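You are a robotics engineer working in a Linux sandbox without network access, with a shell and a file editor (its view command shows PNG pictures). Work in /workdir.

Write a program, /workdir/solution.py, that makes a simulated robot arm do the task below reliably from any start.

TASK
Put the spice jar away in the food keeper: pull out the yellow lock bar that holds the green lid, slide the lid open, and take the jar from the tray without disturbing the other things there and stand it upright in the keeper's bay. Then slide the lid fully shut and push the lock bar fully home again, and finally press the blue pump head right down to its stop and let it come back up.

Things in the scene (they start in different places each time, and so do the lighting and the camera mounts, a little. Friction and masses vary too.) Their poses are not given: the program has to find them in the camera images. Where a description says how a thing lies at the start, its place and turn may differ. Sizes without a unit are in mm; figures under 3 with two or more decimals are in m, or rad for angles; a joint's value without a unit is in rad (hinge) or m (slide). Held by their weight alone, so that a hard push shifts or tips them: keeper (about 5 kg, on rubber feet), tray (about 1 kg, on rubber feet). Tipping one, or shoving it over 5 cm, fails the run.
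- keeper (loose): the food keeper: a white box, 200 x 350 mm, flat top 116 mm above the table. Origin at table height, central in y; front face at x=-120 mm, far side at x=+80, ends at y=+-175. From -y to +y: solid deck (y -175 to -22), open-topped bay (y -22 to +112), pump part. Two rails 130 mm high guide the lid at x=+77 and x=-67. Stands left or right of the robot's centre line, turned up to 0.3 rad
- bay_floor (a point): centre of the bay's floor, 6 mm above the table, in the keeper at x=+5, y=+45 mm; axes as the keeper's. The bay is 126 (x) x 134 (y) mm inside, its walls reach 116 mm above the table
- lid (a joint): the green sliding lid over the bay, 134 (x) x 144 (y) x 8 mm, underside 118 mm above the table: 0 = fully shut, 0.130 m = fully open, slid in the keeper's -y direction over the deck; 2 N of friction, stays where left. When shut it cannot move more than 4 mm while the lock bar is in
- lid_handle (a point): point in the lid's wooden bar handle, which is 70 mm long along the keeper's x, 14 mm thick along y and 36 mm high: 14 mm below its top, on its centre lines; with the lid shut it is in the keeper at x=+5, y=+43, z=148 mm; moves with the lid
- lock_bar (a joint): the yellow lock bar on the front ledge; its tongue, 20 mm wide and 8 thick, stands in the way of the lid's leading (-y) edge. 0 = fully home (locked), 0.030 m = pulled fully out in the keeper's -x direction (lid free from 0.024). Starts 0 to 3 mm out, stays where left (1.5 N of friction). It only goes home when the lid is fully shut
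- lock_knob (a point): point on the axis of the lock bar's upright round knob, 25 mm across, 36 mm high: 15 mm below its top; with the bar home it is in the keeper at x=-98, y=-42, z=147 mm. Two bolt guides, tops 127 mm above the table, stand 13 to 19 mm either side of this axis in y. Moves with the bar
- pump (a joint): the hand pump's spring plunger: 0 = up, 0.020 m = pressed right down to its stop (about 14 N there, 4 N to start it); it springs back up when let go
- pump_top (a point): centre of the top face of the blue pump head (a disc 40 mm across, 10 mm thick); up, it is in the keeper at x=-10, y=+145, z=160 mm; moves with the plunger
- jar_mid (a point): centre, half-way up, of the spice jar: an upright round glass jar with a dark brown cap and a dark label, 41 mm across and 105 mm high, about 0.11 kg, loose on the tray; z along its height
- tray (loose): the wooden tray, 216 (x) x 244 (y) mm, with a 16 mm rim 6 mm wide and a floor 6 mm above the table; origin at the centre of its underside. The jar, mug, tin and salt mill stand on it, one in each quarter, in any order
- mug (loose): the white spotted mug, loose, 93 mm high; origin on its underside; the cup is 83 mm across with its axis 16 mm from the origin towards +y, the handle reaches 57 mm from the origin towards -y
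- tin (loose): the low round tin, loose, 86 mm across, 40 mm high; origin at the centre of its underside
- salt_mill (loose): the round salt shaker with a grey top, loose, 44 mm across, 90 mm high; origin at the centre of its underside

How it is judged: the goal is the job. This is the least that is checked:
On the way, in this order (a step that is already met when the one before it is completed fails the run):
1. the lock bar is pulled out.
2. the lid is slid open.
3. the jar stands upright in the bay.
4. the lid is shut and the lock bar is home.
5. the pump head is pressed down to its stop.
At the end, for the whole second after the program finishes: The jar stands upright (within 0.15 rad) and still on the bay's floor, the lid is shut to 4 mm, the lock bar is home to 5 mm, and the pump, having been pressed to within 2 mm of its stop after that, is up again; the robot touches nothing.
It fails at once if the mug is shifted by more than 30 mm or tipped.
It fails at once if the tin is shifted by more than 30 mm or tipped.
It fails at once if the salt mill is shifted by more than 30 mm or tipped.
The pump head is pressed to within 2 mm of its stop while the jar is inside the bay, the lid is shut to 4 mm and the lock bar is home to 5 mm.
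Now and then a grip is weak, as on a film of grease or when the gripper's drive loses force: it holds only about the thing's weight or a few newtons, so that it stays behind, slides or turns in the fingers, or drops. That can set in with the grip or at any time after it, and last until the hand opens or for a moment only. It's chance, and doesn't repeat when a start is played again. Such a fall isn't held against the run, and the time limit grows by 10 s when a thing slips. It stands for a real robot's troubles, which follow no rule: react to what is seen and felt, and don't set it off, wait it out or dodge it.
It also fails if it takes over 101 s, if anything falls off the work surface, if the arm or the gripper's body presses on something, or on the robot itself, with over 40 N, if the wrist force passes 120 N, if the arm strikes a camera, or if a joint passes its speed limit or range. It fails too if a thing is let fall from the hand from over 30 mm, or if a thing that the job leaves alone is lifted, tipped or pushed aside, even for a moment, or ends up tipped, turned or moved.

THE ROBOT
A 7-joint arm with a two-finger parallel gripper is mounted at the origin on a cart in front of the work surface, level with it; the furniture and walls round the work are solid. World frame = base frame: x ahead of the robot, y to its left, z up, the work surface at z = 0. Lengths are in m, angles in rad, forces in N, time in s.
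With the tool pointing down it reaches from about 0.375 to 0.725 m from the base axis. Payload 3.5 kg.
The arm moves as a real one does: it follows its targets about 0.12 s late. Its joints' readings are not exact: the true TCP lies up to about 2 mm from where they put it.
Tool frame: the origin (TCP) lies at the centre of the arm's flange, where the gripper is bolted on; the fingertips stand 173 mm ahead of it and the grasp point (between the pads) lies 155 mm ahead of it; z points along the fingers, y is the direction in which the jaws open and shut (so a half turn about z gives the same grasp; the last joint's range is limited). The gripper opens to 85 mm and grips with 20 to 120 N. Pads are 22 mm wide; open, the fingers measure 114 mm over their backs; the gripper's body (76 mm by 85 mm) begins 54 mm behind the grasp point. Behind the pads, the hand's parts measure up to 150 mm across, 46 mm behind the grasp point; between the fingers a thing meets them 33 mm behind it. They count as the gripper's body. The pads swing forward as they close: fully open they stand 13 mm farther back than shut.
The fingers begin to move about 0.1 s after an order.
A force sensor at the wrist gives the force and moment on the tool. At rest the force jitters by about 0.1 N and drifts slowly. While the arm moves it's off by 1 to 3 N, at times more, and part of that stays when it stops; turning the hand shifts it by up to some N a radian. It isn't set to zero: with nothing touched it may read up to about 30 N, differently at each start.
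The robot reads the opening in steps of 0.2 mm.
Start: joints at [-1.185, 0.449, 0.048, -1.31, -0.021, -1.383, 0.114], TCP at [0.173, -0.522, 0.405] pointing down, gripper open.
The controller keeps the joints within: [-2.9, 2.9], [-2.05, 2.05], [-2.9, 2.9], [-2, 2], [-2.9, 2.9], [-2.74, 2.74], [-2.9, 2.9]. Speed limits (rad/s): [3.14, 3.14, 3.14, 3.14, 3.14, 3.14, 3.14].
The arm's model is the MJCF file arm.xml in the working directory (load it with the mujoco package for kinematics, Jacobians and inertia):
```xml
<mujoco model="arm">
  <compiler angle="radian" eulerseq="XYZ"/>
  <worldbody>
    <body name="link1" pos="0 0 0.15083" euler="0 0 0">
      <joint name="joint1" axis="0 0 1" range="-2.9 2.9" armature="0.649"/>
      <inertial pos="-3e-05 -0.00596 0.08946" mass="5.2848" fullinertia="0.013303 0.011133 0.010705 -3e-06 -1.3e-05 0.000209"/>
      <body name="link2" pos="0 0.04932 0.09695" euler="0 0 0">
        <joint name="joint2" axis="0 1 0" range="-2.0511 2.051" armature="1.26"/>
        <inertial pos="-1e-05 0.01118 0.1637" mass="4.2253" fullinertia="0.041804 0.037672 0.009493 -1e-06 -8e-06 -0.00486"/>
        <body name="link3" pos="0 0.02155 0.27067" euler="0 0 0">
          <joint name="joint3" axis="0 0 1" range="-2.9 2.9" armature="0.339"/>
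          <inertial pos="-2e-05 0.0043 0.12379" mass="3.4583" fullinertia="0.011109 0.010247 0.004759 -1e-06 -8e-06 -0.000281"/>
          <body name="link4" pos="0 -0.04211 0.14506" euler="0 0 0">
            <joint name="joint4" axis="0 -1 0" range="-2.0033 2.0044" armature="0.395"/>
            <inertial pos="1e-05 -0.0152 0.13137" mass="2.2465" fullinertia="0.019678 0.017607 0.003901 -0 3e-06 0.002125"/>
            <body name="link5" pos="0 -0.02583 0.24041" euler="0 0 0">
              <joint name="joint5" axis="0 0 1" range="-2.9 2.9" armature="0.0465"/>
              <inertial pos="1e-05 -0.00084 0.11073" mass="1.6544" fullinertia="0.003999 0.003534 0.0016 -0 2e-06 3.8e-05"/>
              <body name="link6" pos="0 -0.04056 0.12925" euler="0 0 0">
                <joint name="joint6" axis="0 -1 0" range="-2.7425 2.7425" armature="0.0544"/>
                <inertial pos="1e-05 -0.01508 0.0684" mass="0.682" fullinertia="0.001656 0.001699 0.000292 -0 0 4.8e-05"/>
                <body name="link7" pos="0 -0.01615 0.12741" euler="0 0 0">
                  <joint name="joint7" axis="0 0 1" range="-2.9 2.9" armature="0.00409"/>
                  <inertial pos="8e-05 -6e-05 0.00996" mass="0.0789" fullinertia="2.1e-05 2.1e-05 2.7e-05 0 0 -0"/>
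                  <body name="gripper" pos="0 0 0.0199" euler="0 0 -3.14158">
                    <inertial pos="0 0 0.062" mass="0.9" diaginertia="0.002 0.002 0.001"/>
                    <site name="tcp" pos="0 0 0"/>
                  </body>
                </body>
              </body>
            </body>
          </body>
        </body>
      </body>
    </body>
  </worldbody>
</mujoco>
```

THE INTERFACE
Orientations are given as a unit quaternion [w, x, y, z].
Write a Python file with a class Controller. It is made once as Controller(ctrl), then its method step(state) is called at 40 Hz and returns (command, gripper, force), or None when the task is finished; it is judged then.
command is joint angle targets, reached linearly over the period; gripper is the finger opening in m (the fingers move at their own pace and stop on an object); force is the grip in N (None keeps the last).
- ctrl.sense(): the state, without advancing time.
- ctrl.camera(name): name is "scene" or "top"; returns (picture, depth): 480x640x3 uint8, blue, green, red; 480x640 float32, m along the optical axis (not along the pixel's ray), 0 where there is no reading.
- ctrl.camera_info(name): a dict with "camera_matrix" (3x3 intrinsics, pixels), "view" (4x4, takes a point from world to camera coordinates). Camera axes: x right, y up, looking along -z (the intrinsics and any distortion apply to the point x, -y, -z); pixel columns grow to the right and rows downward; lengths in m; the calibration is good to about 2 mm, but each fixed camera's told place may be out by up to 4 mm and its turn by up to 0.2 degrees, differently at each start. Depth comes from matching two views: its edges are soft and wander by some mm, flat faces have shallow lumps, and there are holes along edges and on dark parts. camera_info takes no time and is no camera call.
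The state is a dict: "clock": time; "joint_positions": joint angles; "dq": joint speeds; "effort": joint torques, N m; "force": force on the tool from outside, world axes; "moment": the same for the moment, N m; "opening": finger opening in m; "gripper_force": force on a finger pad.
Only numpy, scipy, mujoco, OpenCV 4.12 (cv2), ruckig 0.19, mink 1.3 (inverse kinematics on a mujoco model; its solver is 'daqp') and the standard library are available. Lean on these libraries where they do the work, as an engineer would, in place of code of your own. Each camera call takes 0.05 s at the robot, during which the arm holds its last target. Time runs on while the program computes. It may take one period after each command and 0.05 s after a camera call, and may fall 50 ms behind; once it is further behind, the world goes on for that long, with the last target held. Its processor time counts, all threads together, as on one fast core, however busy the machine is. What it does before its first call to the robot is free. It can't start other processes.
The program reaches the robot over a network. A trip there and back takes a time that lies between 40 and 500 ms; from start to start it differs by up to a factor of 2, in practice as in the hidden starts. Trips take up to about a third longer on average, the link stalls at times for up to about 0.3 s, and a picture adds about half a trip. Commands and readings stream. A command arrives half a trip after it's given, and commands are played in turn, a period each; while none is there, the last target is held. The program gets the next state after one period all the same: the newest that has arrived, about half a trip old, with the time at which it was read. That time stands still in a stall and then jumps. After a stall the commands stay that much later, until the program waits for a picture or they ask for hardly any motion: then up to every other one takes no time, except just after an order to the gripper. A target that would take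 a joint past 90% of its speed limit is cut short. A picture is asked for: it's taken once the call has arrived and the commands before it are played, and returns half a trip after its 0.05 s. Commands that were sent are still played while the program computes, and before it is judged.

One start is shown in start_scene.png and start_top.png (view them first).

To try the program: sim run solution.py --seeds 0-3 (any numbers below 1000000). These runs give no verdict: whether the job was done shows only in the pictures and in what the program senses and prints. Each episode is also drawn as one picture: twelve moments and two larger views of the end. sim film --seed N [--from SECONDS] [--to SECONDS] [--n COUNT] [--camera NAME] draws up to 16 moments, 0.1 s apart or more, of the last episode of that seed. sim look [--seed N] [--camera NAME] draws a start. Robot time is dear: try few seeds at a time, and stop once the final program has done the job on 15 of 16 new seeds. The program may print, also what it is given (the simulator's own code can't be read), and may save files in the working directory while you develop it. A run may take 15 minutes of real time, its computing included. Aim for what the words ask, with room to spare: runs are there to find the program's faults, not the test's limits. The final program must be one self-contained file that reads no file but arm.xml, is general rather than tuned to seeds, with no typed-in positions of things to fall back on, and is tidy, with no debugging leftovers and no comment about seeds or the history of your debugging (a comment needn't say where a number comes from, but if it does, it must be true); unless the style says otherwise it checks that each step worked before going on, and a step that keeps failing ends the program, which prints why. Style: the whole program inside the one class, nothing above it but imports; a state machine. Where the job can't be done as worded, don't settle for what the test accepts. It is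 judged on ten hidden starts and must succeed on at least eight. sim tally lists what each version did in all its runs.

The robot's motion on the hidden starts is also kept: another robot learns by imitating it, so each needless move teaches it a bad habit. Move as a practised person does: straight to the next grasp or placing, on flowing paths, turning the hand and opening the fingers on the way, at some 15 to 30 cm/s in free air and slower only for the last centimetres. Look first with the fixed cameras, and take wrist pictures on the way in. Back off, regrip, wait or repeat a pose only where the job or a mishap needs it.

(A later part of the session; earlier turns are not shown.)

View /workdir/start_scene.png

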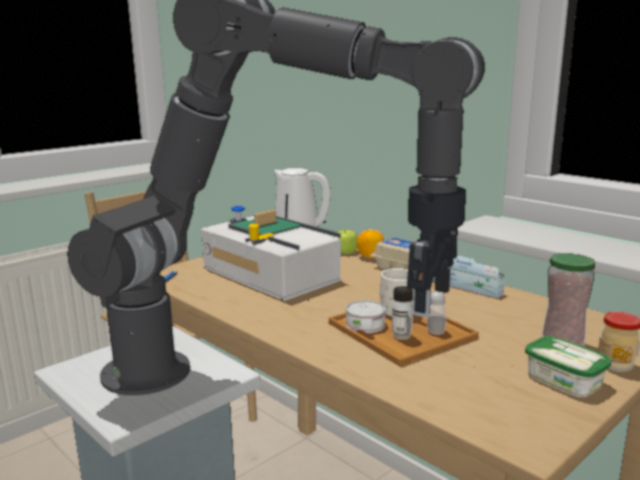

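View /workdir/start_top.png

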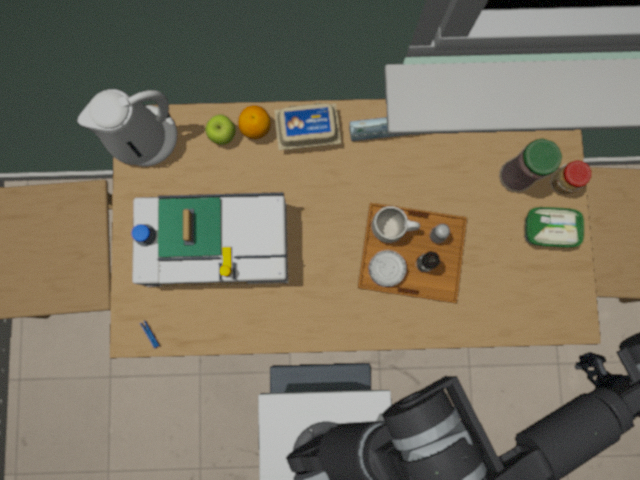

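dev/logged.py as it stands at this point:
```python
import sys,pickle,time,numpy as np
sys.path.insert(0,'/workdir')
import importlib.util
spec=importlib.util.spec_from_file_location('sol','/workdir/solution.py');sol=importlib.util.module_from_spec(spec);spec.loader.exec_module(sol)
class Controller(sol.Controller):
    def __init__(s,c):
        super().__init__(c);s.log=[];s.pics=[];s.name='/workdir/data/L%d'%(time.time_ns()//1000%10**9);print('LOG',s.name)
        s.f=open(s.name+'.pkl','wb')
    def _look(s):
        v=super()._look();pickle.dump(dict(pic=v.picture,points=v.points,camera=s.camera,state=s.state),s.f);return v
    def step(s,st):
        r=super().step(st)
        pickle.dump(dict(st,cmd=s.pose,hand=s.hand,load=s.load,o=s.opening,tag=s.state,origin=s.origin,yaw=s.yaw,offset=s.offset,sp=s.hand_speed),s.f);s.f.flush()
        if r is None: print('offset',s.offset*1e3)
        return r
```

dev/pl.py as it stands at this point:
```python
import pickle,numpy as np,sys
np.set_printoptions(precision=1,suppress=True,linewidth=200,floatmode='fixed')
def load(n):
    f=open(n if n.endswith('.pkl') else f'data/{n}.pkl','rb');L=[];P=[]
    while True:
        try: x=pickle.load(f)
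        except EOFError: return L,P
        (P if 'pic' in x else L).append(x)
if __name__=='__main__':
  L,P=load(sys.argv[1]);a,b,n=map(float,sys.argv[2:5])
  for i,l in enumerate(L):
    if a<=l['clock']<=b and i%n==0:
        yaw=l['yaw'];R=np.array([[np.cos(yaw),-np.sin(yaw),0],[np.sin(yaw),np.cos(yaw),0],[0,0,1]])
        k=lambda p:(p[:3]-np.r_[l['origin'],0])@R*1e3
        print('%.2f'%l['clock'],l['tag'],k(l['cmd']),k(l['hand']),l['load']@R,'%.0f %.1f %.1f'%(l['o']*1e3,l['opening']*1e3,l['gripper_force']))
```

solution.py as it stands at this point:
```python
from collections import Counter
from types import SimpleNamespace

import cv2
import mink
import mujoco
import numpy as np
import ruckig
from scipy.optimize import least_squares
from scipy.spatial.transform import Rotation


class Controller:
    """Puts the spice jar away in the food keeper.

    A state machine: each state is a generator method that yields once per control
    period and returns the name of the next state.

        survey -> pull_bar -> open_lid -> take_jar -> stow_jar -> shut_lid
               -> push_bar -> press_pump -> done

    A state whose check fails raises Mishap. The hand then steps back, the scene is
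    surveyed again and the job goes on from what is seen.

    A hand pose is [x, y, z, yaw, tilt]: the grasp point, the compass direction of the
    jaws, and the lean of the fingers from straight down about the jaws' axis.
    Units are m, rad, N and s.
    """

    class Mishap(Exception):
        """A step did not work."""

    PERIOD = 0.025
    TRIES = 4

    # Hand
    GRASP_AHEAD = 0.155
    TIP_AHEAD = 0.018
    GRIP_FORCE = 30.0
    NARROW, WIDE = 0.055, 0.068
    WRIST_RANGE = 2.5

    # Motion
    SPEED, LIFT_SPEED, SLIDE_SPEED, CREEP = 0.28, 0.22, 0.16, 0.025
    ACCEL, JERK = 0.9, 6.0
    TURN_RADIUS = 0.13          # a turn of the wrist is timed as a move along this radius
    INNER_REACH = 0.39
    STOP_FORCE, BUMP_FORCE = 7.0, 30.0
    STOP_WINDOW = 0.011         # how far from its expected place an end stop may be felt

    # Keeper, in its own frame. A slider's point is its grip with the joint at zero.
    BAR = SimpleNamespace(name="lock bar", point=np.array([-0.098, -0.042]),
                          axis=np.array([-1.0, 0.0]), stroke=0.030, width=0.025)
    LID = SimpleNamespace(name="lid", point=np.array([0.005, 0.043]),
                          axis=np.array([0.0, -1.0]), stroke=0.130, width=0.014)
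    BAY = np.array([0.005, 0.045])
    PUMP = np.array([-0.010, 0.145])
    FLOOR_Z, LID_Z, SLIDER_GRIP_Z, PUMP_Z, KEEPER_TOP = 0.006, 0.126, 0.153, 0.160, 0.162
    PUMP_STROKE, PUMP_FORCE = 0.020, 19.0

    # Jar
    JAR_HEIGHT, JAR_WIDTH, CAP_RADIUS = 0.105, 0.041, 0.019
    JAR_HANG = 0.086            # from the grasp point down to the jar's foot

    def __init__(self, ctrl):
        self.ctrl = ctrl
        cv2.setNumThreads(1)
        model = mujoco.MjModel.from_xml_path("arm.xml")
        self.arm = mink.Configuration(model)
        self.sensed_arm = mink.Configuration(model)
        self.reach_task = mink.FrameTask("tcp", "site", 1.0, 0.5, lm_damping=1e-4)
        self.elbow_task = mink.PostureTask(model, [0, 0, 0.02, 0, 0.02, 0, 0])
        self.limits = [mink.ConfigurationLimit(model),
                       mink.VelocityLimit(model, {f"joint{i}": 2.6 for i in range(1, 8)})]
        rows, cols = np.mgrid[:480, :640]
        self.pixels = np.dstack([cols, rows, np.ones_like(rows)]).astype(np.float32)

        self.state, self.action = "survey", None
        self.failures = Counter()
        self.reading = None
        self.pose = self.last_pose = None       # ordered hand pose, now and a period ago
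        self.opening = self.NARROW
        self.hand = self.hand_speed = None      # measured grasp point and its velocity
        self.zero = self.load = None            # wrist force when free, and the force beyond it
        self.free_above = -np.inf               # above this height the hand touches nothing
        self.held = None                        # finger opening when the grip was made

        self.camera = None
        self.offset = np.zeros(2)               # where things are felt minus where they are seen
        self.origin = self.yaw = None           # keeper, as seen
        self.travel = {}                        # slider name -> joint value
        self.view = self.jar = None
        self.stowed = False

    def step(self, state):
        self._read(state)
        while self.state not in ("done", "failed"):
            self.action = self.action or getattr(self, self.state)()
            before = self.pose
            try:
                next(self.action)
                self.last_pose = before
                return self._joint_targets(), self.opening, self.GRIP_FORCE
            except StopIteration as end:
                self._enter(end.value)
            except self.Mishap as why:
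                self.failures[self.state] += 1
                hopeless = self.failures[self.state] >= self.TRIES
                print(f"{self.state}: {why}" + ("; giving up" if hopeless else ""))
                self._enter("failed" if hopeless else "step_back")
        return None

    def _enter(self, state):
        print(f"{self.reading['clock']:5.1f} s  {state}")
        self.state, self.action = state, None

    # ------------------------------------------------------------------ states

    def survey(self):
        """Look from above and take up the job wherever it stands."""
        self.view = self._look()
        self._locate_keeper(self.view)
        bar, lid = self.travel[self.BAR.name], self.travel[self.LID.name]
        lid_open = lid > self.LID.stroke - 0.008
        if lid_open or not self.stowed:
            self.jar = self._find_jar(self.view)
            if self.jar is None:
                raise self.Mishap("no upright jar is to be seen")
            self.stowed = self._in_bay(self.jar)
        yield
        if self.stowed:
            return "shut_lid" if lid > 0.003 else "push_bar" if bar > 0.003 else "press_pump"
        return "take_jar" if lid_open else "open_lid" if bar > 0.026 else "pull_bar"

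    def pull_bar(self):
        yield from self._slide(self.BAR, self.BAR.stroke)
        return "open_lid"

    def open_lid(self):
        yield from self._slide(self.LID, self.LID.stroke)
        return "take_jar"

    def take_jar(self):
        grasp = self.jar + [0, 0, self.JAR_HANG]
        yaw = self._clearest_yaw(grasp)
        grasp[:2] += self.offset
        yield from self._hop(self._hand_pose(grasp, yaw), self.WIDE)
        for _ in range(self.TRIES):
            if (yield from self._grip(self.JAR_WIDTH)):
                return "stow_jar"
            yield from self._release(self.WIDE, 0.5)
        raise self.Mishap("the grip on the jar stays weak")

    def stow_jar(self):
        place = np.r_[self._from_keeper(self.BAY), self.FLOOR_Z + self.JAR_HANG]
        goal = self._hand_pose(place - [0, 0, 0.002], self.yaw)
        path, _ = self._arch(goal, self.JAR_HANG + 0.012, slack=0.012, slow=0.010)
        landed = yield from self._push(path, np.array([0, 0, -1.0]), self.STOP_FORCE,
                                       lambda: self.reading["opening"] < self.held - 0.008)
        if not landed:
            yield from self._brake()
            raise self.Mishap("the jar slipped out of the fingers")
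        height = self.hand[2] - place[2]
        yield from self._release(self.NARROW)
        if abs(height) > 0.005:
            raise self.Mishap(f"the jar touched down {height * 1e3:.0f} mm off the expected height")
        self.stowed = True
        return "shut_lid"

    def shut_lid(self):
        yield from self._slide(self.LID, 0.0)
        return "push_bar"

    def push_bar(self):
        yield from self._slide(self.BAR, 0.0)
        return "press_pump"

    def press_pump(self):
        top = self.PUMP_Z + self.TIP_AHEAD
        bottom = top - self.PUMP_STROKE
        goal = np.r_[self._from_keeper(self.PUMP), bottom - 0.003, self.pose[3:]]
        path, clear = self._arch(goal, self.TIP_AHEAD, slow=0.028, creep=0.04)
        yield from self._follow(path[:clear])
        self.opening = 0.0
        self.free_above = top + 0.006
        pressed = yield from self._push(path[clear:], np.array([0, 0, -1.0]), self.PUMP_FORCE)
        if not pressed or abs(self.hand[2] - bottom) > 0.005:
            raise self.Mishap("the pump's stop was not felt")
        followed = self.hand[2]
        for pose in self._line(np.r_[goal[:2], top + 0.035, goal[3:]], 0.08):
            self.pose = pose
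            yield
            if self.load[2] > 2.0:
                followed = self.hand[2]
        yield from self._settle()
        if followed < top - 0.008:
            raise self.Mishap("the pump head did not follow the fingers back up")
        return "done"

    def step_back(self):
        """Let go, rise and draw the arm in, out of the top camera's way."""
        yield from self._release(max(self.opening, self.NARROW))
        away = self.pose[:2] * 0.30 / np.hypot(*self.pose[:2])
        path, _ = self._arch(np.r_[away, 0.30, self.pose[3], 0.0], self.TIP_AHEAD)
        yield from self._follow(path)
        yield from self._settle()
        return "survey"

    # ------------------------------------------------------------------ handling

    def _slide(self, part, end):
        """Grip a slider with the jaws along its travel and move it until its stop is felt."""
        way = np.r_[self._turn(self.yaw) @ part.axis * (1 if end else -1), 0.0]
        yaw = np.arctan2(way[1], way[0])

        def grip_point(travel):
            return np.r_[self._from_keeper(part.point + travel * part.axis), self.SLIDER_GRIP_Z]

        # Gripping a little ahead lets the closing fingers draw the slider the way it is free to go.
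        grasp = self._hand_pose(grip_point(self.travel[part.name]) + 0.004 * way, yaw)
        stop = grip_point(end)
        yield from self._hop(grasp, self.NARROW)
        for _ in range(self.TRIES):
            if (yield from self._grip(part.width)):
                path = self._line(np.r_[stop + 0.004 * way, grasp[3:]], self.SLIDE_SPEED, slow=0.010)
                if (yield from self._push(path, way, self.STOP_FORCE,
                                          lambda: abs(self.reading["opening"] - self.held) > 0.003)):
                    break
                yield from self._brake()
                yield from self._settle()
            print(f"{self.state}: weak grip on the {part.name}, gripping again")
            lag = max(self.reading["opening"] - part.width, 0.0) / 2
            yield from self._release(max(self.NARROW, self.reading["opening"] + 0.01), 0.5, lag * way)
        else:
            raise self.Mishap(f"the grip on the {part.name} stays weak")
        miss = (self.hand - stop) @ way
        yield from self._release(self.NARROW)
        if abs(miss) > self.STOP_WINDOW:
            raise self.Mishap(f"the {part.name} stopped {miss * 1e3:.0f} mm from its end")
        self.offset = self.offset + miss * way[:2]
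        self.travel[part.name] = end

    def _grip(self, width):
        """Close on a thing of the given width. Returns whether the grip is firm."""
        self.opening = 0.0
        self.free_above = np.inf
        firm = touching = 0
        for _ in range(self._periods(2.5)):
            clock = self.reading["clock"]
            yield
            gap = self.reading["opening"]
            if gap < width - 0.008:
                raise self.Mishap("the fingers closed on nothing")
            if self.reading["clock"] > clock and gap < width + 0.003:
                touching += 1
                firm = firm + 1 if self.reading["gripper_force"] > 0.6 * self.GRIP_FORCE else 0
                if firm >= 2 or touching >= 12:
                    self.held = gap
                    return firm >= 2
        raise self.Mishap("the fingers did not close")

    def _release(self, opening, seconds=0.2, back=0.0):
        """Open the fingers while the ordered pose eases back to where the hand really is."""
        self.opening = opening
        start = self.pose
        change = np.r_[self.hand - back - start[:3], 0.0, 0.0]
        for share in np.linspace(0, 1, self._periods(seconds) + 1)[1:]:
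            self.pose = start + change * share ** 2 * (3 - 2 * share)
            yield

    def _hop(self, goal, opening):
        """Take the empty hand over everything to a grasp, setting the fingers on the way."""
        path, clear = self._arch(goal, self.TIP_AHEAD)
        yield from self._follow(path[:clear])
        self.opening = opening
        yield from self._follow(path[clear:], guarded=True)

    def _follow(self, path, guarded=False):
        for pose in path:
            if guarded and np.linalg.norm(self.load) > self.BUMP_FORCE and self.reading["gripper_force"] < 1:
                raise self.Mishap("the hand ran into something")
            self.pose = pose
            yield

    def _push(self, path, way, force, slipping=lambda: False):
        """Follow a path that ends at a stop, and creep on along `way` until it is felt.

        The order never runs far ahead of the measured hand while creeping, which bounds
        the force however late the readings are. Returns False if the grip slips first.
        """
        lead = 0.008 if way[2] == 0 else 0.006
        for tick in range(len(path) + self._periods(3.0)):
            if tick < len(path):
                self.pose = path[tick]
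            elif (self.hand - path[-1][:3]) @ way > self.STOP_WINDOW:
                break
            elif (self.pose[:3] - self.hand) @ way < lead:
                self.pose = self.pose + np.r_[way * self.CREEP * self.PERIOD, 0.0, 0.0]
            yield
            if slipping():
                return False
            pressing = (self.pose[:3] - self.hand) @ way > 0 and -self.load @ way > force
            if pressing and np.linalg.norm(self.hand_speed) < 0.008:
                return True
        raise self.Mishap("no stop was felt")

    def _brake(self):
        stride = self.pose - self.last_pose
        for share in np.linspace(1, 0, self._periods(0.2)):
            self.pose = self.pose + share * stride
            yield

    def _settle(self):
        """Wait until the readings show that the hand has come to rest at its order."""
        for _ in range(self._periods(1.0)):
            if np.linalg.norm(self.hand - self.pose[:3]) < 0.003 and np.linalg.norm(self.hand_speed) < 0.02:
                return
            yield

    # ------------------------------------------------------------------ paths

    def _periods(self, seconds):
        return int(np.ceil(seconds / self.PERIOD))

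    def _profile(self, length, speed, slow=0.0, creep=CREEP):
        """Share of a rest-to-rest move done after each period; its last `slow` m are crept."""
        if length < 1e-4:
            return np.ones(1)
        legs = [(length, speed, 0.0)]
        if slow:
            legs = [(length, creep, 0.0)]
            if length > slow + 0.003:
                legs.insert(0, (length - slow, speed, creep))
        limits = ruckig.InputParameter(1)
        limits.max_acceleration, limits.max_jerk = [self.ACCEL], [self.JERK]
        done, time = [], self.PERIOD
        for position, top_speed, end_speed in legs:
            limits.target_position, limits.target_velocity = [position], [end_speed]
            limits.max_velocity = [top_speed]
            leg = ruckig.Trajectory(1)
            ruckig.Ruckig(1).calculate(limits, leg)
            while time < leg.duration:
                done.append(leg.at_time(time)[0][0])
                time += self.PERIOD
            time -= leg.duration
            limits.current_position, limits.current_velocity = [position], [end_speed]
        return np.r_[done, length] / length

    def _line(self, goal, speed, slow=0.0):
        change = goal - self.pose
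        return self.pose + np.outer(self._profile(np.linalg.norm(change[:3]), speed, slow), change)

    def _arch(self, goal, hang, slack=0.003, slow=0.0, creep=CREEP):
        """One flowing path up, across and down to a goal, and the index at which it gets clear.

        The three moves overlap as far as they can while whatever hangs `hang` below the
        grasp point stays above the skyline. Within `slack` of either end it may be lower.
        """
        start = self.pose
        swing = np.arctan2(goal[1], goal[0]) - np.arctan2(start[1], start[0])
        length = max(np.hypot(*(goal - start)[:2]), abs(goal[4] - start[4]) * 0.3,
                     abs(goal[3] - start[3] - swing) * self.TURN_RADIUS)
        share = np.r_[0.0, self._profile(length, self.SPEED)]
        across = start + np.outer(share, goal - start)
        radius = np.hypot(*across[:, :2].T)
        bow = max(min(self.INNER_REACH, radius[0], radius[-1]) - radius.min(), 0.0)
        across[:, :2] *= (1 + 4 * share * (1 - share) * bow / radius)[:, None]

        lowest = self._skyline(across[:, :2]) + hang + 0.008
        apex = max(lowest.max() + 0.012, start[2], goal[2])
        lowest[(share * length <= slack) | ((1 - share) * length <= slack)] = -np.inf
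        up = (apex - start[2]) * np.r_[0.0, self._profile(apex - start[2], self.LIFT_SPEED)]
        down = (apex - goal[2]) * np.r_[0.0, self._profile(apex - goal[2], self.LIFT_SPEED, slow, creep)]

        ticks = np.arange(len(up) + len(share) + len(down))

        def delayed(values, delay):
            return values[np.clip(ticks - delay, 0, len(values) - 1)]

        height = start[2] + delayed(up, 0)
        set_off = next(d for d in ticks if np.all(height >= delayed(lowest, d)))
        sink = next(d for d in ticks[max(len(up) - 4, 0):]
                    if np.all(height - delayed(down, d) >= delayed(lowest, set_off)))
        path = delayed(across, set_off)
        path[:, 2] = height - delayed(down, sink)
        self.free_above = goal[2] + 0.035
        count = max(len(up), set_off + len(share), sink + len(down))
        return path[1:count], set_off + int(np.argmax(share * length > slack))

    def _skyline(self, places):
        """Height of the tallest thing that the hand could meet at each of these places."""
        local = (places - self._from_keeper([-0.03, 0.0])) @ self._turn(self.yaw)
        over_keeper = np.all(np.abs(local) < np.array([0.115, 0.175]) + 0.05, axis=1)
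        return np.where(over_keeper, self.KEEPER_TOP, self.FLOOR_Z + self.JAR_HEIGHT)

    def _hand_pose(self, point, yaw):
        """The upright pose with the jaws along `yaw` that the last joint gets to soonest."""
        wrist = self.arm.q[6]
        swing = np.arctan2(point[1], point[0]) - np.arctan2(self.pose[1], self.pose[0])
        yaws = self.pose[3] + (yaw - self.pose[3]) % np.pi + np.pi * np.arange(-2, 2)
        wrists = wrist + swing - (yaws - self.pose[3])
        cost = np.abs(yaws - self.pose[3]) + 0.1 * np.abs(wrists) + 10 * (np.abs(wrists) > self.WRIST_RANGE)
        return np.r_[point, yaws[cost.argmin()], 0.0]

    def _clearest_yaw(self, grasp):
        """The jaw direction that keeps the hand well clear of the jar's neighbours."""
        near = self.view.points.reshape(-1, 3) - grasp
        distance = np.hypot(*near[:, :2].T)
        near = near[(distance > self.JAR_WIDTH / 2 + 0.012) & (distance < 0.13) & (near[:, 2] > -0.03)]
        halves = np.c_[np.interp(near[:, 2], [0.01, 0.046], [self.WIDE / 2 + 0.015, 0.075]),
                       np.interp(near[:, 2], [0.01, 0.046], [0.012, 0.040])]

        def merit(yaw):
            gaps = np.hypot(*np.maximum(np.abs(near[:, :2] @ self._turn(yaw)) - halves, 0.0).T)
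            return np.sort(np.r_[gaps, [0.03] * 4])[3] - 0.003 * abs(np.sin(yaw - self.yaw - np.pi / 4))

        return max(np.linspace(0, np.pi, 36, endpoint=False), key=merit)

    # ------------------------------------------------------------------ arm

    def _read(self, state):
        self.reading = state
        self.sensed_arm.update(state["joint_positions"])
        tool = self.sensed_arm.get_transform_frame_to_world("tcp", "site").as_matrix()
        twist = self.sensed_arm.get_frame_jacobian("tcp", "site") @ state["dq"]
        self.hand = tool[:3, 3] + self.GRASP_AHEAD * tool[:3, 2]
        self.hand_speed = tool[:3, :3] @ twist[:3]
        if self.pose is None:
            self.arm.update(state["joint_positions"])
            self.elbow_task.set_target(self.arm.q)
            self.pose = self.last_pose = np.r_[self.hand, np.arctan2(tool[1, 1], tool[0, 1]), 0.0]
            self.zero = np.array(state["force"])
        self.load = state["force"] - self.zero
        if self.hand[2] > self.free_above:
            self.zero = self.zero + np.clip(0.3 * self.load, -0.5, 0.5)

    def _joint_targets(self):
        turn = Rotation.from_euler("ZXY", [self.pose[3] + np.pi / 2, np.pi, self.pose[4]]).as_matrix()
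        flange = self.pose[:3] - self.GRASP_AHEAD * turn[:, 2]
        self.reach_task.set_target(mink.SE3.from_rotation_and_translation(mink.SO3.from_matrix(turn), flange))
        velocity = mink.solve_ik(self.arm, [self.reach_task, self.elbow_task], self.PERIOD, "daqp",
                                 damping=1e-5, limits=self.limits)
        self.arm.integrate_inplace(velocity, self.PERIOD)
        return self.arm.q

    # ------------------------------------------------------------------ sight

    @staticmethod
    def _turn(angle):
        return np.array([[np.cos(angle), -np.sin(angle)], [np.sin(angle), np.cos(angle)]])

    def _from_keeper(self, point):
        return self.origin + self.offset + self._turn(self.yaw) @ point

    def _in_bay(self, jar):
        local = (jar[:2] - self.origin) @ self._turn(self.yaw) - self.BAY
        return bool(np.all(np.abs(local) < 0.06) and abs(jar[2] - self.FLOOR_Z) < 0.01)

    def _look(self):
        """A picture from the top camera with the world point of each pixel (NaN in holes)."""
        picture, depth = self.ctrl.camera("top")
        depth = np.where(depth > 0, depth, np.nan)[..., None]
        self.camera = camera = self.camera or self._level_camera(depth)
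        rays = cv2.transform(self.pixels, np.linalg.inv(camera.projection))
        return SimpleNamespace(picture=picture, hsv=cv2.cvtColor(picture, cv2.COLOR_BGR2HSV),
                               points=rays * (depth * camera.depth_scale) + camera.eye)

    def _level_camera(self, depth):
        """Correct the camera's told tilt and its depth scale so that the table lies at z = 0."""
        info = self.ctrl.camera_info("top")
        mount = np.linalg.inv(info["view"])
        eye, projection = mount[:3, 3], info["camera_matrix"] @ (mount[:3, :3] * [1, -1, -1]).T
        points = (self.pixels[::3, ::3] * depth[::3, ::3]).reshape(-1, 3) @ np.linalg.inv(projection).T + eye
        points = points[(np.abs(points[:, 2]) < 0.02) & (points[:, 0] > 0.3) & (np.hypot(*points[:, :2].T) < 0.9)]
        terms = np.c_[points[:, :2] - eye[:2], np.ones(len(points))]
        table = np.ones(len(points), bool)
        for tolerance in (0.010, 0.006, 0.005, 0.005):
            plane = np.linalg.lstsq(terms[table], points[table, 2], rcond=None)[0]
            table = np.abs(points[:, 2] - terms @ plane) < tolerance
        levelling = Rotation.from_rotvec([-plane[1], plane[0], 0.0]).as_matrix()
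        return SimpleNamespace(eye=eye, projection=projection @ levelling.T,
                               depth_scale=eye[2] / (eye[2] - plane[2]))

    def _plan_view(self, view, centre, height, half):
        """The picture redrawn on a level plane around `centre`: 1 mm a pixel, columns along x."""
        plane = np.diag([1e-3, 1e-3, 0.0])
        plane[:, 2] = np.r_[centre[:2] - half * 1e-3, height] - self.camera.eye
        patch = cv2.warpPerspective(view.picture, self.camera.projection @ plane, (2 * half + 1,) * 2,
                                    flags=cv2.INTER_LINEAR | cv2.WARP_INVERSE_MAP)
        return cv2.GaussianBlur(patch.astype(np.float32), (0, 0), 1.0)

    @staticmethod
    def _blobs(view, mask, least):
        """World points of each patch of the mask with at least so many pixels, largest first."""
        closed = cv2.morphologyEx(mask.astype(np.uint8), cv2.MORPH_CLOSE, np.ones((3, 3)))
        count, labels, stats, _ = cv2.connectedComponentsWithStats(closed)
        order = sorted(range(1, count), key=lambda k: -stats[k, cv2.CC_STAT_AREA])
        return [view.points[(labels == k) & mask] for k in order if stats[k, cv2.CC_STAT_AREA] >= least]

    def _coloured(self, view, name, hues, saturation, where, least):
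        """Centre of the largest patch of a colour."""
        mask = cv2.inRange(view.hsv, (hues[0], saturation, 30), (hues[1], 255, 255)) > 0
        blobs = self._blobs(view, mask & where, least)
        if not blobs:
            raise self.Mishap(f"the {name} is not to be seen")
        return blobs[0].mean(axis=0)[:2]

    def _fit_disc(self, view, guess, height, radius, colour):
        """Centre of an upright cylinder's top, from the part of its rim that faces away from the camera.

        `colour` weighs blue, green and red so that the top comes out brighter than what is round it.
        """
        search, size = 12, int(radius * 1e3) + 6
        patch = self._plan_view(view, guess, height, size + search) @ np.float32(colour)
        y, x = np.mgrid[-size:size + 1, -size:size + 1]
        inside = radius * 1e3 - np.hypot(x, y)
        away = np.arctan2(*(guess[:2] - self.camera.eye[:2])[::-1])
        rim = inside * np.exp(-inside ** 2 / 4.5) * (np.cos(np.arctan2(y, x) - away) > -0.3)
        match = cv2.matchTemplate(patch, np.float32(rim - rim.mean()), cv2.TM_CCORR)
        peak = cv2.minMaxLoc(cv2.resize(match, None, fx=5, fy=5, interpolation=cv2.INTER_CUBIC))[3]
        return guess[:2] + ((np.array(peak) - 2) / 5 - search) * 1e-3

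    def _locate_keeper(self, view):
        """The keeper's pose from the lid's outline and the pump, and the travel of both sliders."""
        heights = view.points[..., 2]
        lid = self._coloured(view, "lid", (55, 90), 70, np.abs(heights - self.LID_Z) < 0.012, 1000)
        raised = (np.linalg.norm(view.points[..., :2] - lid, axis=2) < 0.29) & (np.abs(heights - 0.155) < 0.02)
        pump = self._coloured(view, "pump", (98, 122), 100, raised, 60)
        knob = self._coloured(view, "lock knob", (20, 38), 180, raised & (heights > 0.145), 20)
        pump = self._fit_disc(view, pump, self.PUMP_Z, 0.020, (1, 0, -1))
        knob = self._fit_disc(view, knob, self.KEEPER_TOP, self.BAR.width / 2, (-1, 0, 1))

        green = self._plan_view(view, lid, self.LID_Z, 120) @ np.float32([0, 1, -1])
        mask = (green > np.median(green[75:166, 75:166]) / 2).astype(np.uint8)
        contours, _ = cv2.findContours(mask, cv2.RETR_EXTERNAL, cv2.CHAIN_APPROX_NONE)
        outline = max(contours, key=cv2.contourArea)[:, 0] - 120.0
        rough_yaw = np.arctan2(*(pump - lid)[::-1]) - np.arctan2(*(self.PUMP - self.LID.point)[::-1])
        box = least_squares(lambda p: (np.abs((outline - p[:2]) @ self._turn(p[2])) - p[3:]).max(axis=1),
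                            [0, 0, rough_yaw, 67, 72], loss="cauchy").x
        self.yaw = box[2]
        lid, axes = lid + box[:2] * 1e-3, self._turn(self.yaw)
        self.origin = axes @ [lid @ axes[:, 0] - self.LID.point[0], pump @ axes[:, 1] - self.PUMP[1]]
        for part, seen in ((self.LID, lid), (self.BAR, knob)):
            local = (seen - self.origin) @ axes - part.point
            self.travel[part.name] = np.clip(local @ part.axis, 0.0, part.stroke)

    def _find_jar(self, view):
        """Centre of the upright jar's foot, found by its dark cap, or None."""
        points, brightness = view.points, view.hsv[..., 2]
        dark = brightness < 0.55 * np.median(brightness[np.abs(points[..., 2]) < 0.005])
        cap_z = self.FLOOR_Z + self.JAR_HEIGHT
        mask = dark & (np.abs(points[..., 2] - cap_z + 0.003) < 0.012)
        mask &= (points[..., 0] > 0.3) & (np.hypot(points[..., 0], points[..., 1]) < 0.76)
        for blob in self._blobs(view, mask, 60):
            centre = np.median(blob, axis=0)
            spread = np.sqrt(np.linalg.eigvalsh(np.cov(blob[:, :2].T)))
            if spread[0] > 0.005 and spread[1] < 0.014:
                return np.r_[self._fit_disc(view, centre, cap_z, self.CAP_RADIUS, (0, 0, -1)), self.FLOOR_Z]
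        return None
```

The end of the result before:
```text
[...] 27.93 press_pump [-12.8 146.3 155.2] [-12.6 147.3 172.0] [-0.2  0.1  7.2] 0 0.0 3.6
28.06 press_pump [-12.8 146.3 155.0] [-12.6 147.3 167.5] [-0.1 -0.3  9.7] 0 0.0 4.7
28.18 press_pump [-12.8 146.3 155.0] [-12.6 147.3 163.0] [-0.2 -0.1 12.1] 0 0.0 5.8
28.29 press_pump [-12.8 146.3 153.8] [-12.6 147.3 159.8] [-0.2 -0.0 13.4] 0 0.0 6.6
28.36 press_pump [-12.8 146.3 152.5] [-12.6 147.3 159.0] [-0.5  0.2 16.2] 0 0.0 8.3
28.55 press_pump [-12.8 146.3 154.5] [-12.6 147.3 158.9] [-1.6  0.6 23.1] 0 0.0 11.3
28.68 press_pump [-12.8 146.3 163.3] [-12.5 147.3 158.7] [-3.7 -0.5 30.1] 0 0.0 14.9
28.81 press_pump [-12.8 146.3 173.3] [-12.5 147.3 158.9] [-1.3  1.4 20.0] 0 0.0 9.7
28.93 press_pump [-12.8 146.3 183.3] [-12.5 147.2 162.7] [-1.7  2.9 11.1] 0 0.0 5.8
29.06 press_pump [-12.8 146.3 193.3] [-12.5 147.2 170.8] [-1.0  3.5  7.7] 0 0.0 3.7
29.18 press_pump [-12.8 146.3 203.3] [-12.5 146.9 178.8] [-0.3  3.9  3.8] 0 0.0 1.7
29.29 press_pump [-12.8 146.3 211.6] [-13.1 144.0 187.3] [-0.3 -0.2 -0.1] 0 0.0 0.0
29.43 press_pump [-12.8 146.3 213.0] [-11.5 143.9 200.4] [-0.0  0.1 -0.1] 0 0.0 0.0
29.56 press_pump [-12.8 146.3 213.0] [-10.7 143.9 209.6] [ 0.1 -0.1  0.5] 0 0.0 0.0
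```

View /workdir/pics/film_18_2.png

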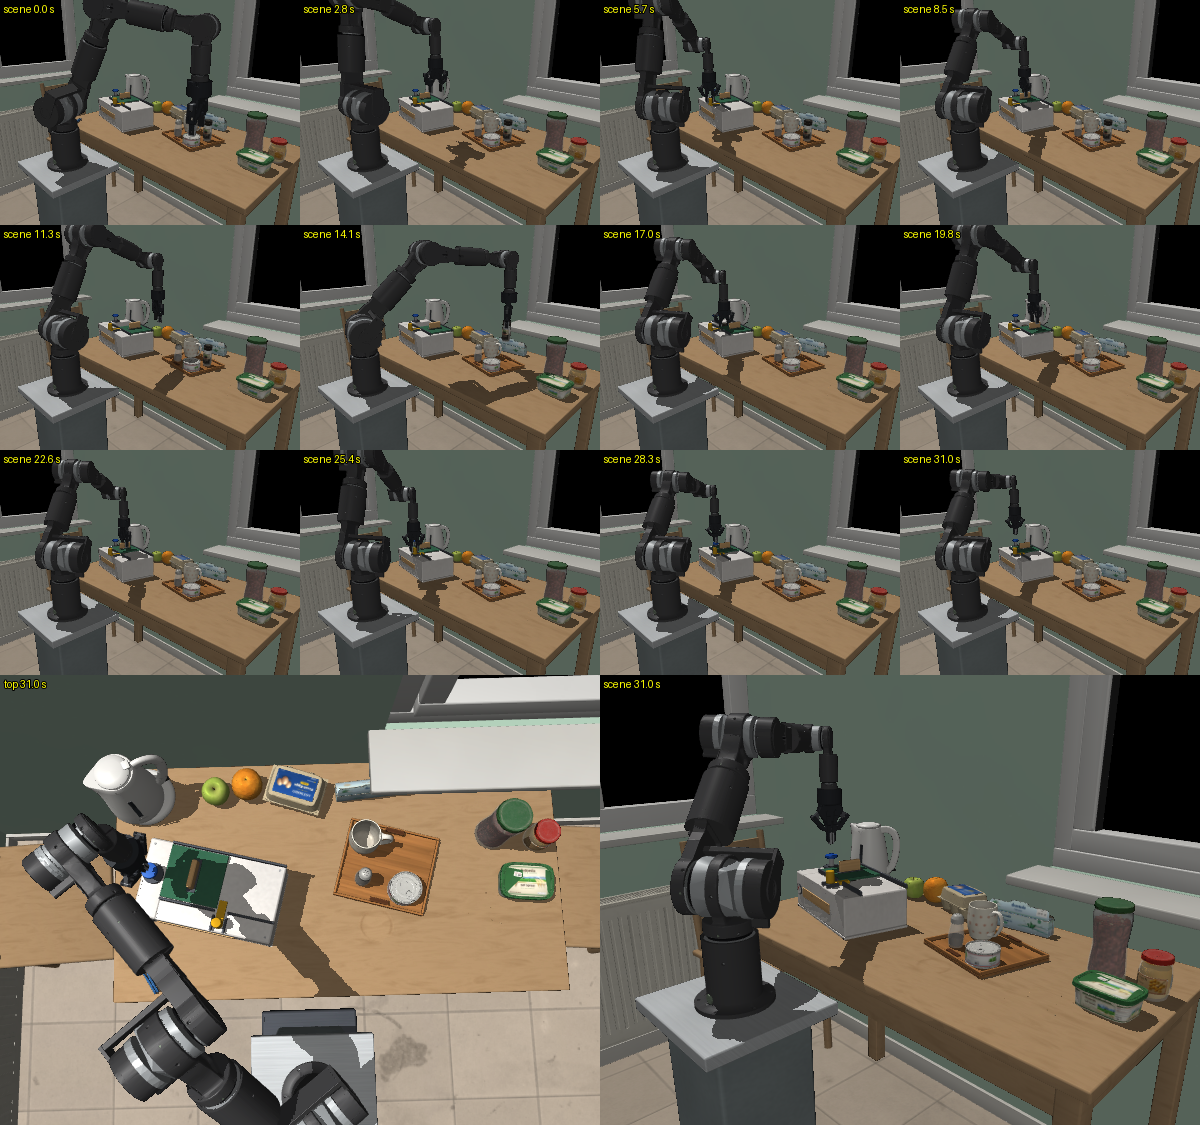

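```bash
cd /workdir; python - <<'E'
s=open('solution.py').read()
a=s.index("        lead = 0.008 if way[2]");b=s.index("    def _brake")
s=s[:a]+'''        goal = path[-1][:3]
        lead = force / (self.STIFFNESS @ way ** 2)
        for tick in range(len(path) + self._periods(3.0)):
            if tick < len(path):
                self.pose = path[tick]
            elif (self.hand - goal) @ way > self.STOP_WINDOW:
                break
            else:
                lead += 0.004 * self.PERIOD
                if (self.pose[:3] - self.hand) @ way < lead:
                    self.pose = self.pose + np.r_[way * self.CREEP * self.PERIOD, 0.0, 0.0]
            yield
            if slipping():
                return False
            in_line = np.linalg.norm(np.cross(goal - self.hand, way)) < 0.01
            pressing = (self.pose[:3] - self.hand) @ way > 0 and -self.load @ way > force
            if in_line and pressing and np.linalg.norm(self.hand_speed) < 0.008:
                return True
        raise self.Mishap("no stop was felt")

'''+s[b:]
s=s.replace("    STOP_FORCE, BUMP_FORCE = 7.0, 30.0\n","    STIFFNESS = np.array([2000.0, 2000.0, 5000.0])      # of the arm at the hand, roughly\n    STOP_FORCE, LANDING_FORCE, BUMP_FORCE = 7.0, 4.0, 30.0\n")
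s=s.replace("np.array([0, 0, -1.0]), self.STOP_FORCE,","np.array([0, 0, -1.0]), self.LANDING_FORCE,")
s=s.replace("place - [0, 0, 0.002]","place - [0, 0, 0.001]")
s=s.replace("path = self._line(np.r_[stop + 0.004 * way, grasp[3:]], self.SLIDE_SPEED, slow=0.010)","goal = np.r_[stop[:2] + 0.004 * way[:2], self.hand[2] + 0.001, grasp[3:]]\n                path = self._line(goal, self.SLIDE_SPEED, slow=0.009)")
open('solution.py','w').write(s)
E
sim run dev/logged.py --seeds 4-11 | grep -v drawn
```

```text
seed 4: ran (29.33 s, 0.06 s of it while the program computed)
  peaks (forces smoothed over 0.04 s; joint_speed as a share of its limit): {'wrist_N': 28.66, 'joint_speed': 0.71}
  printed:
    LOG /workdir/data/L451676431
      0.3 s  pull_bar
      5.8 s  open_lid
      9.8 s  take_jar
     12.1 s  stow_jar
     15.9 s  shut_lid
     20.4 s  push_bar
     23.9 s  press_pump
     27.9 s  done
    offset [1.07045244 2.79279373]
seed 5: ran (28.67 s, 0.33 s of it while the program computed)
  peaks (forces smoothed over 0.04 s; joint_speed as a share of its limit): {'wrist_N': 30.68, 'joint_speed': 0.71}
  printed:
    LOG /workdir/data/L451649410
      0.5 s  pull_bar
      4.1 s  open_lid
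      7.9 s  take_jar
     11.7 s  stow_jar
     15.9 s  shut_lid
     20.4 s  push_bar
     23.8 s  press_pump
     27.2 s  done
    offset [-2.45298338  0.38576763]
seed 6: ran (31.07 s, 0.07 s of it while the program computed)
  peaks (forces smoothed over 0.04 s; joint_speed as a share of its limit): {'wrist_N': 29.47, 'joint_speed': 0.7}
  printed:
    LOG /workdir/data/L452052731
      0.2 s  pull_bar
      5.8 s  open_lid
     10.1 s  take_jar
     13.1 s  stow_jar
     17.7 s  shut_lid
     22.5 s  push_bar
     25.9 s  press_pump
     29.7 s  done
    offset [-0.58576202 -0.15679204]
seed 7: ran (29.87 s, 0.05 s of it while the program computed)
  peaks (forces smoothed over 0.04 s; joint_speed as a share of its limit): {'wrist_N': 26.18, 'joint_speed': 0.78}
  printed:
    LOG /workdir/data/L450704535
      0.3 s  pull_bar
      4.1 s  open_lid
      8.1 s  take_jar
     11.7 s  stow_jar
     15.8 s  shut_lid
     21.3 s  push_bar
     24.7 s  press_pump
     28.4 s  done
    offset [1.51316223 1.26145688]
seed 8: ran (31.45 s, 0.12 s of it while the program computed)
  peaks (forces smoothed over 0.04 s; joint_speed as a share of its limit): {'wrist_N': 31.92, 'joint_speed': 0.77}
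  printed:
    LOG /workdir/data/L542422347
      0.4 s  pull_bar
      5.7 s  open_lid
      9.7 s  take_jar
     12.9 s  stow_jar
     17.5 s  shut_lid
     22.5 s  push_bar
     26.0 s  press_pump
     30.0 s  done
    offset [-3.51211961  2.05081138]
seed 9: ran (28.67 s, 0.1 s of it while the program computed)
  peaks (forces smoothed over 0.04 s; joint_speed as a share of its limit): {'wrist_N': 45.18, 'joint_speed': 0.69}
  printed:
    LOG /workdir/data/L544432061
      0.3 s  pull_bar
      4.3 s  open_lid
      8.7 s  take_jar
     11.6 s  stow_jar
     15.2 s  shut_lid
     19.8 s  push_bar
     23.4 s  press_pump
     27.2 s  done
    offset [-5.5593556  -2.04117927]
seed 10: ran (30.01 s, 0.06 s of it while the program computed)
  peaks (forces smoothed over 0.04 s; joint_speed as a share of its limit): {'wrist_N': 28.92, 'joint_speed': 0.72}
  printed:
    LOG /workdir/data/L544645555
      0.3 s  pull_bar
      5.9 s  open_lid
     10.0 s  take_jar
     12.6 s  stow_jar
     16.8 s  shut_lid
     21.4 s  push_bar
     24.9 s  press_pump
     28.6 s  done
    offset [-5.66960688  3.25017876]
seed 11: ran (30.99 s, 0.05 s of it while the program computed)
  peaks (forces smoothed over 0.04 s; joint_speed as a share of its limit): {'wrist_N': 26.32, 'joint_speed': 0.7}
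  printed:
    LOG /workdir/data/L546328105
      0.2 s  pull_bar
      5.7 s  open_lid
      9.6 s  take_jar
     13.0 s  stow_jar
     18.1 s  shut_lid
     22.5 s  push_bar
     25.8 s  press_pump
     29.6 s  done
    offset [0.20412918 0.48625512]
8 run
```

```bash
cd /workdir; cat > dev/an.py <<'E'
import sys;sys.path.insert(0,'dev')
from pl import *
import itertools
for n in sys.argv[1:]:
    L,P=load(n);out=[]
    for tag,g in itertools.groupby(L,key=lambda l:l['tag']):
        g=list(g)
        if tag in('survey','done'):continue
        h=[l for l in g if l['o']==0 and l['gripper_force']>5 and l['opening']>.005][3:]
        s='%s F%.0f'%(tag[:6],max(np.linalg.norm(l['load']) for l in g[14:] or g))
        if h:
            i=next(k for k,l in enumerate(g) if l is h[0]);h=[l for l in g[i:] if l['o']==0]
            s+=' w%.1f-%.1f g%.0f'%(min(l['opening'] for l in h)*1e3,max(l['opening'] for l in h)*1e3,min(l['gripper_force'] for l in h))
        if tag in('stow_jar','press_pump','take_jar'): s+=' z%.1f'%(min(l['hand'][2] for l in (g[30:] or g))*1e3)
        out.append(s)
    print(n[-13:],' | '.join(out))
E
python dev/an.py $(ls -tr data/L*.pkl); python dev/pl.py L544432061 19 27.5 4 | awk '{print}' | sed -n '25,80p'
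```

```bash
cd /workdir; sim film --seed 9 --from 9.5 --to 17 --n 16 --camera scene;sim film --seed 9 --from 14 --to 28 --n 12 --camera top
```

```text
257468137.pkl pull_b F19 w23.9-23.9 g32 | open_l F25 w13.5-13.5 g33 | take_j F16 z92.9 | stow_j F9 z92.9 | shut_l F17 w13.5-13.5 g33 | push_b F32 w23.9-23.9 g32 | press_ F49 z158.1
257188491.pkl pull_b F26 w23.9-23.9 g32 | open_l F21 w13.5-13.5 g33 | take_j F6 z92.8 | stow_j F10 z92.9 | shut_l F15 w13.5-13.5 g33 | push_b F34 w23.9-23.9 g32 | press_ F33 z158.5
256703726.pkl pull_b F21 w23.9-23.9 g31 | open_l F18 w13.5-13.5 g33 | take_j F16 z92.9 | stow_j F8 z93.0 | shut_l F25 w13.5-13.5 g33 | push_b F42 w23.9-23.9 g32 | press_ F31 z158.7
257700957.pkl pull_b F23 w23.9-23.9 g31 | open_l F16 w13.5-13.5 g33 | take_j F2 z92.9 | stow_j F25 w39.9-39.9 g31 z92.7 | shut_l F26 w13.5-13.5 g33 | push_b F38 w23.9-23.9 g32 | press_ F31 z158.7
451649410.pkl pull_b F16 w23.9-23.9 g32 | open_l F12 w13.5-13.5 g33 | take_j F16 z92.9 | stow_j F13 w39.9-39.9 g30 z92.8 | shut_l F16 w13.5-13.5 g31 | push_b F15 w23.9-23.9 g31 | press_ F31 z158.4
452052731.pkl pull_b F23 w23.9-23.9 g31 | open_l F15 w13.5-13.5 g33 | take_j F3 z92.8 | stow_j F11 w39.9-39.9 g31 z93.0 | shut_l F12 w13.5-13.5 g32 | push_b F19 w23.9-23.9 g32 | press_ F30 z158.8
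450704535.pkl pull_b F19 w23.9-23.9 g31 | open_l F15 w13.5-13.5 g33 | take_j F5 z93.1 | stow_j F11 w39.9-39.9 g31 z92.8 | shut_l F14 w13.5-13.5 g32 | push_b F15 w23.9-23.9 g31 | press_ F26 z158.6
451676431.pkl pull_b F21 w23.9-23.9 g31 | open_l F20 w13.5-13.5 g33 | take_j F7 z92.8 | stow_j F12 w39.9-39.9 g30 z93.0 | shut_l F13 w13.5-13.5 g33 | push_b F13 w23.9-23.9 g31 | press_ F29 z158.8
544432061.pkl pull_b F19 w23.9-23.9 g31 | open_l F16 w13.5-13.5 g33 | take_j F9 z92.8 | stow_j F16 w39.9-39.9 g30 z92.8 | shut_l F23 w13.5-13.5 g31 | push_b F13 w23.9-23.9 g31 | press_ F45 z158.1
544645555.pkl pull_b F26 w23.9-23.9 g30 | open_l F15 w13.5-13.5 g33 | take_j F12 z92.7 | stow_j F12 w39.9-39.9 g31 z92.7 | shut_l F14 w13.5-13.5 g31 | push_b F22 w23.9-23.9 g31 | press_ F29 z158.6
542422347.pkl pull_b F19 w23.9-23.9 g31 | open_l F19 w13.5-13.5 g33 | take_j F9 z92.7 | stow_j F12 w39.9-39.9 g31 z92.9 | shut_l F12 w13.5-13.5 g31 | push_b F23 w23.9-23.9 g32 | press_ F32 z158.6
546328105.pkl pull_b F21 w23.9-23.9 g31 | open_l F20 w13.5-13.5 g31 | take_j F13 z92.8 | stow_j F11 w39.9-39.9 g31 z92.7 | shut_l F15 w13.5-13.5 g32 | push_b F18 w23.9-23.9 g31 | press_ F27 z158.7
21.41 push_bar [-130.4  -43.1  153.0] [-130.2  -43.9  178.7] [-2.4  0.5  0.3] 0 54.9 0.0
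21.52 push_bar [-130.4  -43.1  153.0] [-128.5  -43.0  164.9] [-1.5 -0.7 -0.8] 0 54.9 0.0
21.62 push_bar [-130.4  -43.1  153.0] [-128.7  -42.7  157.3] [-1.1 -0.1 -0.8] 0 54.9 0.0
21.72 push_bar [-130.4  -43.1  153.0] [-130.0  -43.5  154.7] [-0.6 -0.4 -0.0] 0 53.6 0.0
21.81 push_bar [-130.4  -43.1  153.0] [-130.4  -43.7  153.9] [-0.8 -0.3  0.2] 0 40.5 0.0
21.92 push_bar [-130.4  -43.1  153.0] [-131.0  -43.5  153.6] [-0.7  0.8  5.7] 0 24.3 14.3
22.02 push_bar [-130.0  -43.1  153.0] [-130.9  -43.5  153.7] [-1.1  1.0  5.8] 0 23.9 31.9
22.11 push_bar [-125.4  -43.1  153.3] [-130.9  -43.5  153.7] [-1.4  0.9  5.8] 0 23.9 31.9
22.22 push_bar [-117.2  -43.1  153.7] [-130.9  -43.5  153.7] [-1.6  1.0  5.8] 0 23.9 31.9
22.31 push_bar [-111.2  -43.1  154.1] [-130.9  -43.5  153.7] [-1.4  0.9  6.0] 0 23.9 31.9
22.43 push_bar [-108.4  -43.1  154.2] [-130.0  -43.6  153.5] [-3.1  3.3 12.7] 0 23.9 32.7
22.52 push_bar [-105.9  -43.1  154.3] [-124.6  -43.5  153.6] [-2.9  1.5  8.8] 0 23.9 32.3
22.62 push_bar [-103.5  -43.1  154.5] [-117.4  -43.5  153.7] [-2.2  0.4  6.4] 0 23.9 32.0
22.72 push_bar [-101.0  -43.1  154.6] [-112.6  -43.5  153.7] [-2.6 -0.7  4.1] 0 23.9 31.9
22.81 push_bar [-100.4  -43.1  154.7] [-109.8  -43.4  153.8] [-2.9 -1.0  2.6] 0 23.9 31.7
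22.91 push_bar [-100.4  -43.1  154.7] [-107.0  -43.4  153.8] [-2.6 -1.9 -0.6] 0 23.9 31.4
23.02 push_bar [-99.1 -43.1 154.7] [-104.0  -43.4  153.9] [-3.3 -2.8 -3.1] 0 23.9 31.1
23.12 push_bar [-99.1 -43.1 154.7] [-103.9  -43.5  153.9] [-5.8 -0.0 -2.2] 0 23.9 31.2
23.22 push_bar [-100.2  -43.2  154.4] [-103.8  -43.5  153.9] [-7.3  0.4 -2.9] 55 23.9 31.2
23.28 push_bar [-103.6  -43.5  154.0] [-103.7  -43.5  154.0] [-8.4  1.2 -2.2] 55 23.9 31.2
23.42 press_pump [-103.8  -43.5  154.4] [-103.6  -43.6  153.9] [-10.3   3.0  -0.4] 55 23.9 31.5
23.49 press_pump [-103.8  -43.5  159.3] [-102.3  -43.2  153.8] [ 1.0  1.3 -0.6] 55 28.7 0.1
23.62 press_pump [-103.8  -43.5  171.4] [-98.5 -43.2 153.9] [-0.4 -0.9  0.1] 55 48.5 0.0
23.71 press_pump [-103.0  -41.7  185.8] [-101.1  -43.7  154.0] [-0.8 -0.3 -0.2] 55 54.9 0.0
23.81 press_pump [-99.2 -33.6 196.5] [-103.8  -43.4  156.9] [-0.7  0.4 -1.1] 0 54.9 0.0
23.91 press_pump [-91.5 -17.3 199.9] [-105.0  -42.4  166.2] [-0.5  0.2 -0.8] 0 54.9 0.0
23.98 press_pump [-80.7   5.8 200.0] [-104.8  -42.8  176.2] [-0.3 -1.3 -0.6] 0 54.9 0.0
24.11 press_pump [-68.8  31.1 200.0] [-101.3  -38.0  191.7] [-1.3 -0.3  0.1] 0 49.2 0.0
24.19 press_pump [-56.9  56.5 200.0] [-95.9 -28.2 198.3] [ 0.4 -0.3  0.0] 0 36.9 0.0
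24.32 press_pump [-45.0  81.8 200.0] [-82.9  -1.1 201.0] [-0.1  0.1  0.2] 0 16.7 0.0
24.42 press_pump [-33.3 106.6 200.0] [-72.3  21.3 201.2] [-0.1 -0.0 -0.1] 0 3.0 0.0
24.51 press_pump [-23.9 126.8 198.1] [-61.7  43.8 201.3] [-0.1  0.3 -0.7] 0 0.0 0.0
24.59 press_pump [-18.1 139.0 191.5] [-51.8  64.8 201.3] [-0.2  0.8  0.3] 0 0.0 0.0
24.72 press_pump [-16.0 143.5 185.1] [-36.8  96.6 201.3] [ 0.2  0.8 -0.1] 0 0.0 0.0
24.82 press_pump [-15.8 143.9 181.0] [-26.3 118.7 200.1] [ 0.1  0.6 -0.4] 0 0.0 0.0
24.92 press_pump [-15.8 143.9 177.0] [-19.1 134.1 196.2] [-0.7 -0.2  0.4] 0 0.0 0.0
25.01 press_pump [-15.8 143.9 173.0] [-15.9 141.5 190.4] [-0.0 -0.3 -0.0] 0 0.0 0.0
25.12 press_pump [-15.8 143.9 169.0] [-15.3 144.0 184.2] [-0.3  0.1  0.2] 0 0.0 0.0
25.22 press_pump [-15.8 143.9 165.0] [-15.4 144.2 179.4] [ 0.1 -0.2 -0.4] 0 0.0 0.0
25.32 press_pump [-15.8 143.9 161.0] [-15.5 144.2 175.1] [0.1 0.8 5.3] 0 0.0 2.7
25.42 press_pump [-15.8 143.9 157.0] [-15.5 144.1 171.4] [0.2 1.2 7.5] 0 0.0 3.6
25.52 press_pump [-15.8 143.9 155.0] [-15.5 144.1 167.6] [0.8 1.5 9.3] 0 0.0 4.6
25.60 press_pump [-15.8 143.9 155.0] [-15.5 144.1 164.4] [ 0.3  1.8 10.9] 0 0.0 5.4
25.72 press_pump [-15.8 143.9 155.0] [-15.4 144.1 160.1] [ 0.7  1.8 12.6] 0 0.0 6.5
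25.81 press_pump [-15.8 143.9 153.9] [-15.3 144.0 158.4] [-2.9  5.3 30.0] 0 0.0 15.0
25.91 press_pump [-15.8 143.9 157.0] [-15.2 144.0 158.3] [-4.8  6.5 35.1] 0 0.0 17.5
26.00 press_pump [-15.8 143.9 164.5] [-15.2 144.0 158.2] [-5.8  7.1 38.4] 0 0.0 19.1
26.07 press_pump [-15.8 143.9 172.5] [-15.1 144.0 158.1] [-7.3  8.0 43.9] 0 0.0 22.0
26.07 press_pump [-15.8 143.9 180.5] [-15.1 144.0 158.1] [-7.3  8.0 43.9] 0 0.0 22.0
26.31 press_pump [-15.8 143.9 188.5] [-15.5 144.1 159.1] [ 1.2  2.4 13.2] 0 0.0 6.6
26.40 press_pump [-15.8 143.9 196.5] [-15.5 144.1 160.0] [ 1.1  2.7 11.7] 0 0.0 6.4
26.51 press_pump [-15.8 143.9 204.5] [-15.5 144.1 165.8] [ 1.1  2.9 10.0] 0 0.0 4.9
26.59 press_pump [-15.8 143.9 211.2] [-15.5 144.1 171.7] [1.1 2.1 6.5] 0 0.0 3.4
26.71 press_pump [-15.8 143.9 213.0] [-15.9 144.1 180.4] [-0.3 -0.9 -1.0] 0 0.0 0.0
26.82 press_pump [-15.8 143.9 213.0] [-17.2 143.9 189.3] [ 0.4 -0.7  0.1] 0 0.0 0.0
26.93 press_pump [-15.8 143.9 213.0] [-16.7 143.8 198.8] [ 0.1 -0.1  0.3] 0 0.0 0.0
```

```text
picture: /workdir/pics/part_0_9.png
picture: /workdir/pics/part_1_9.png
```

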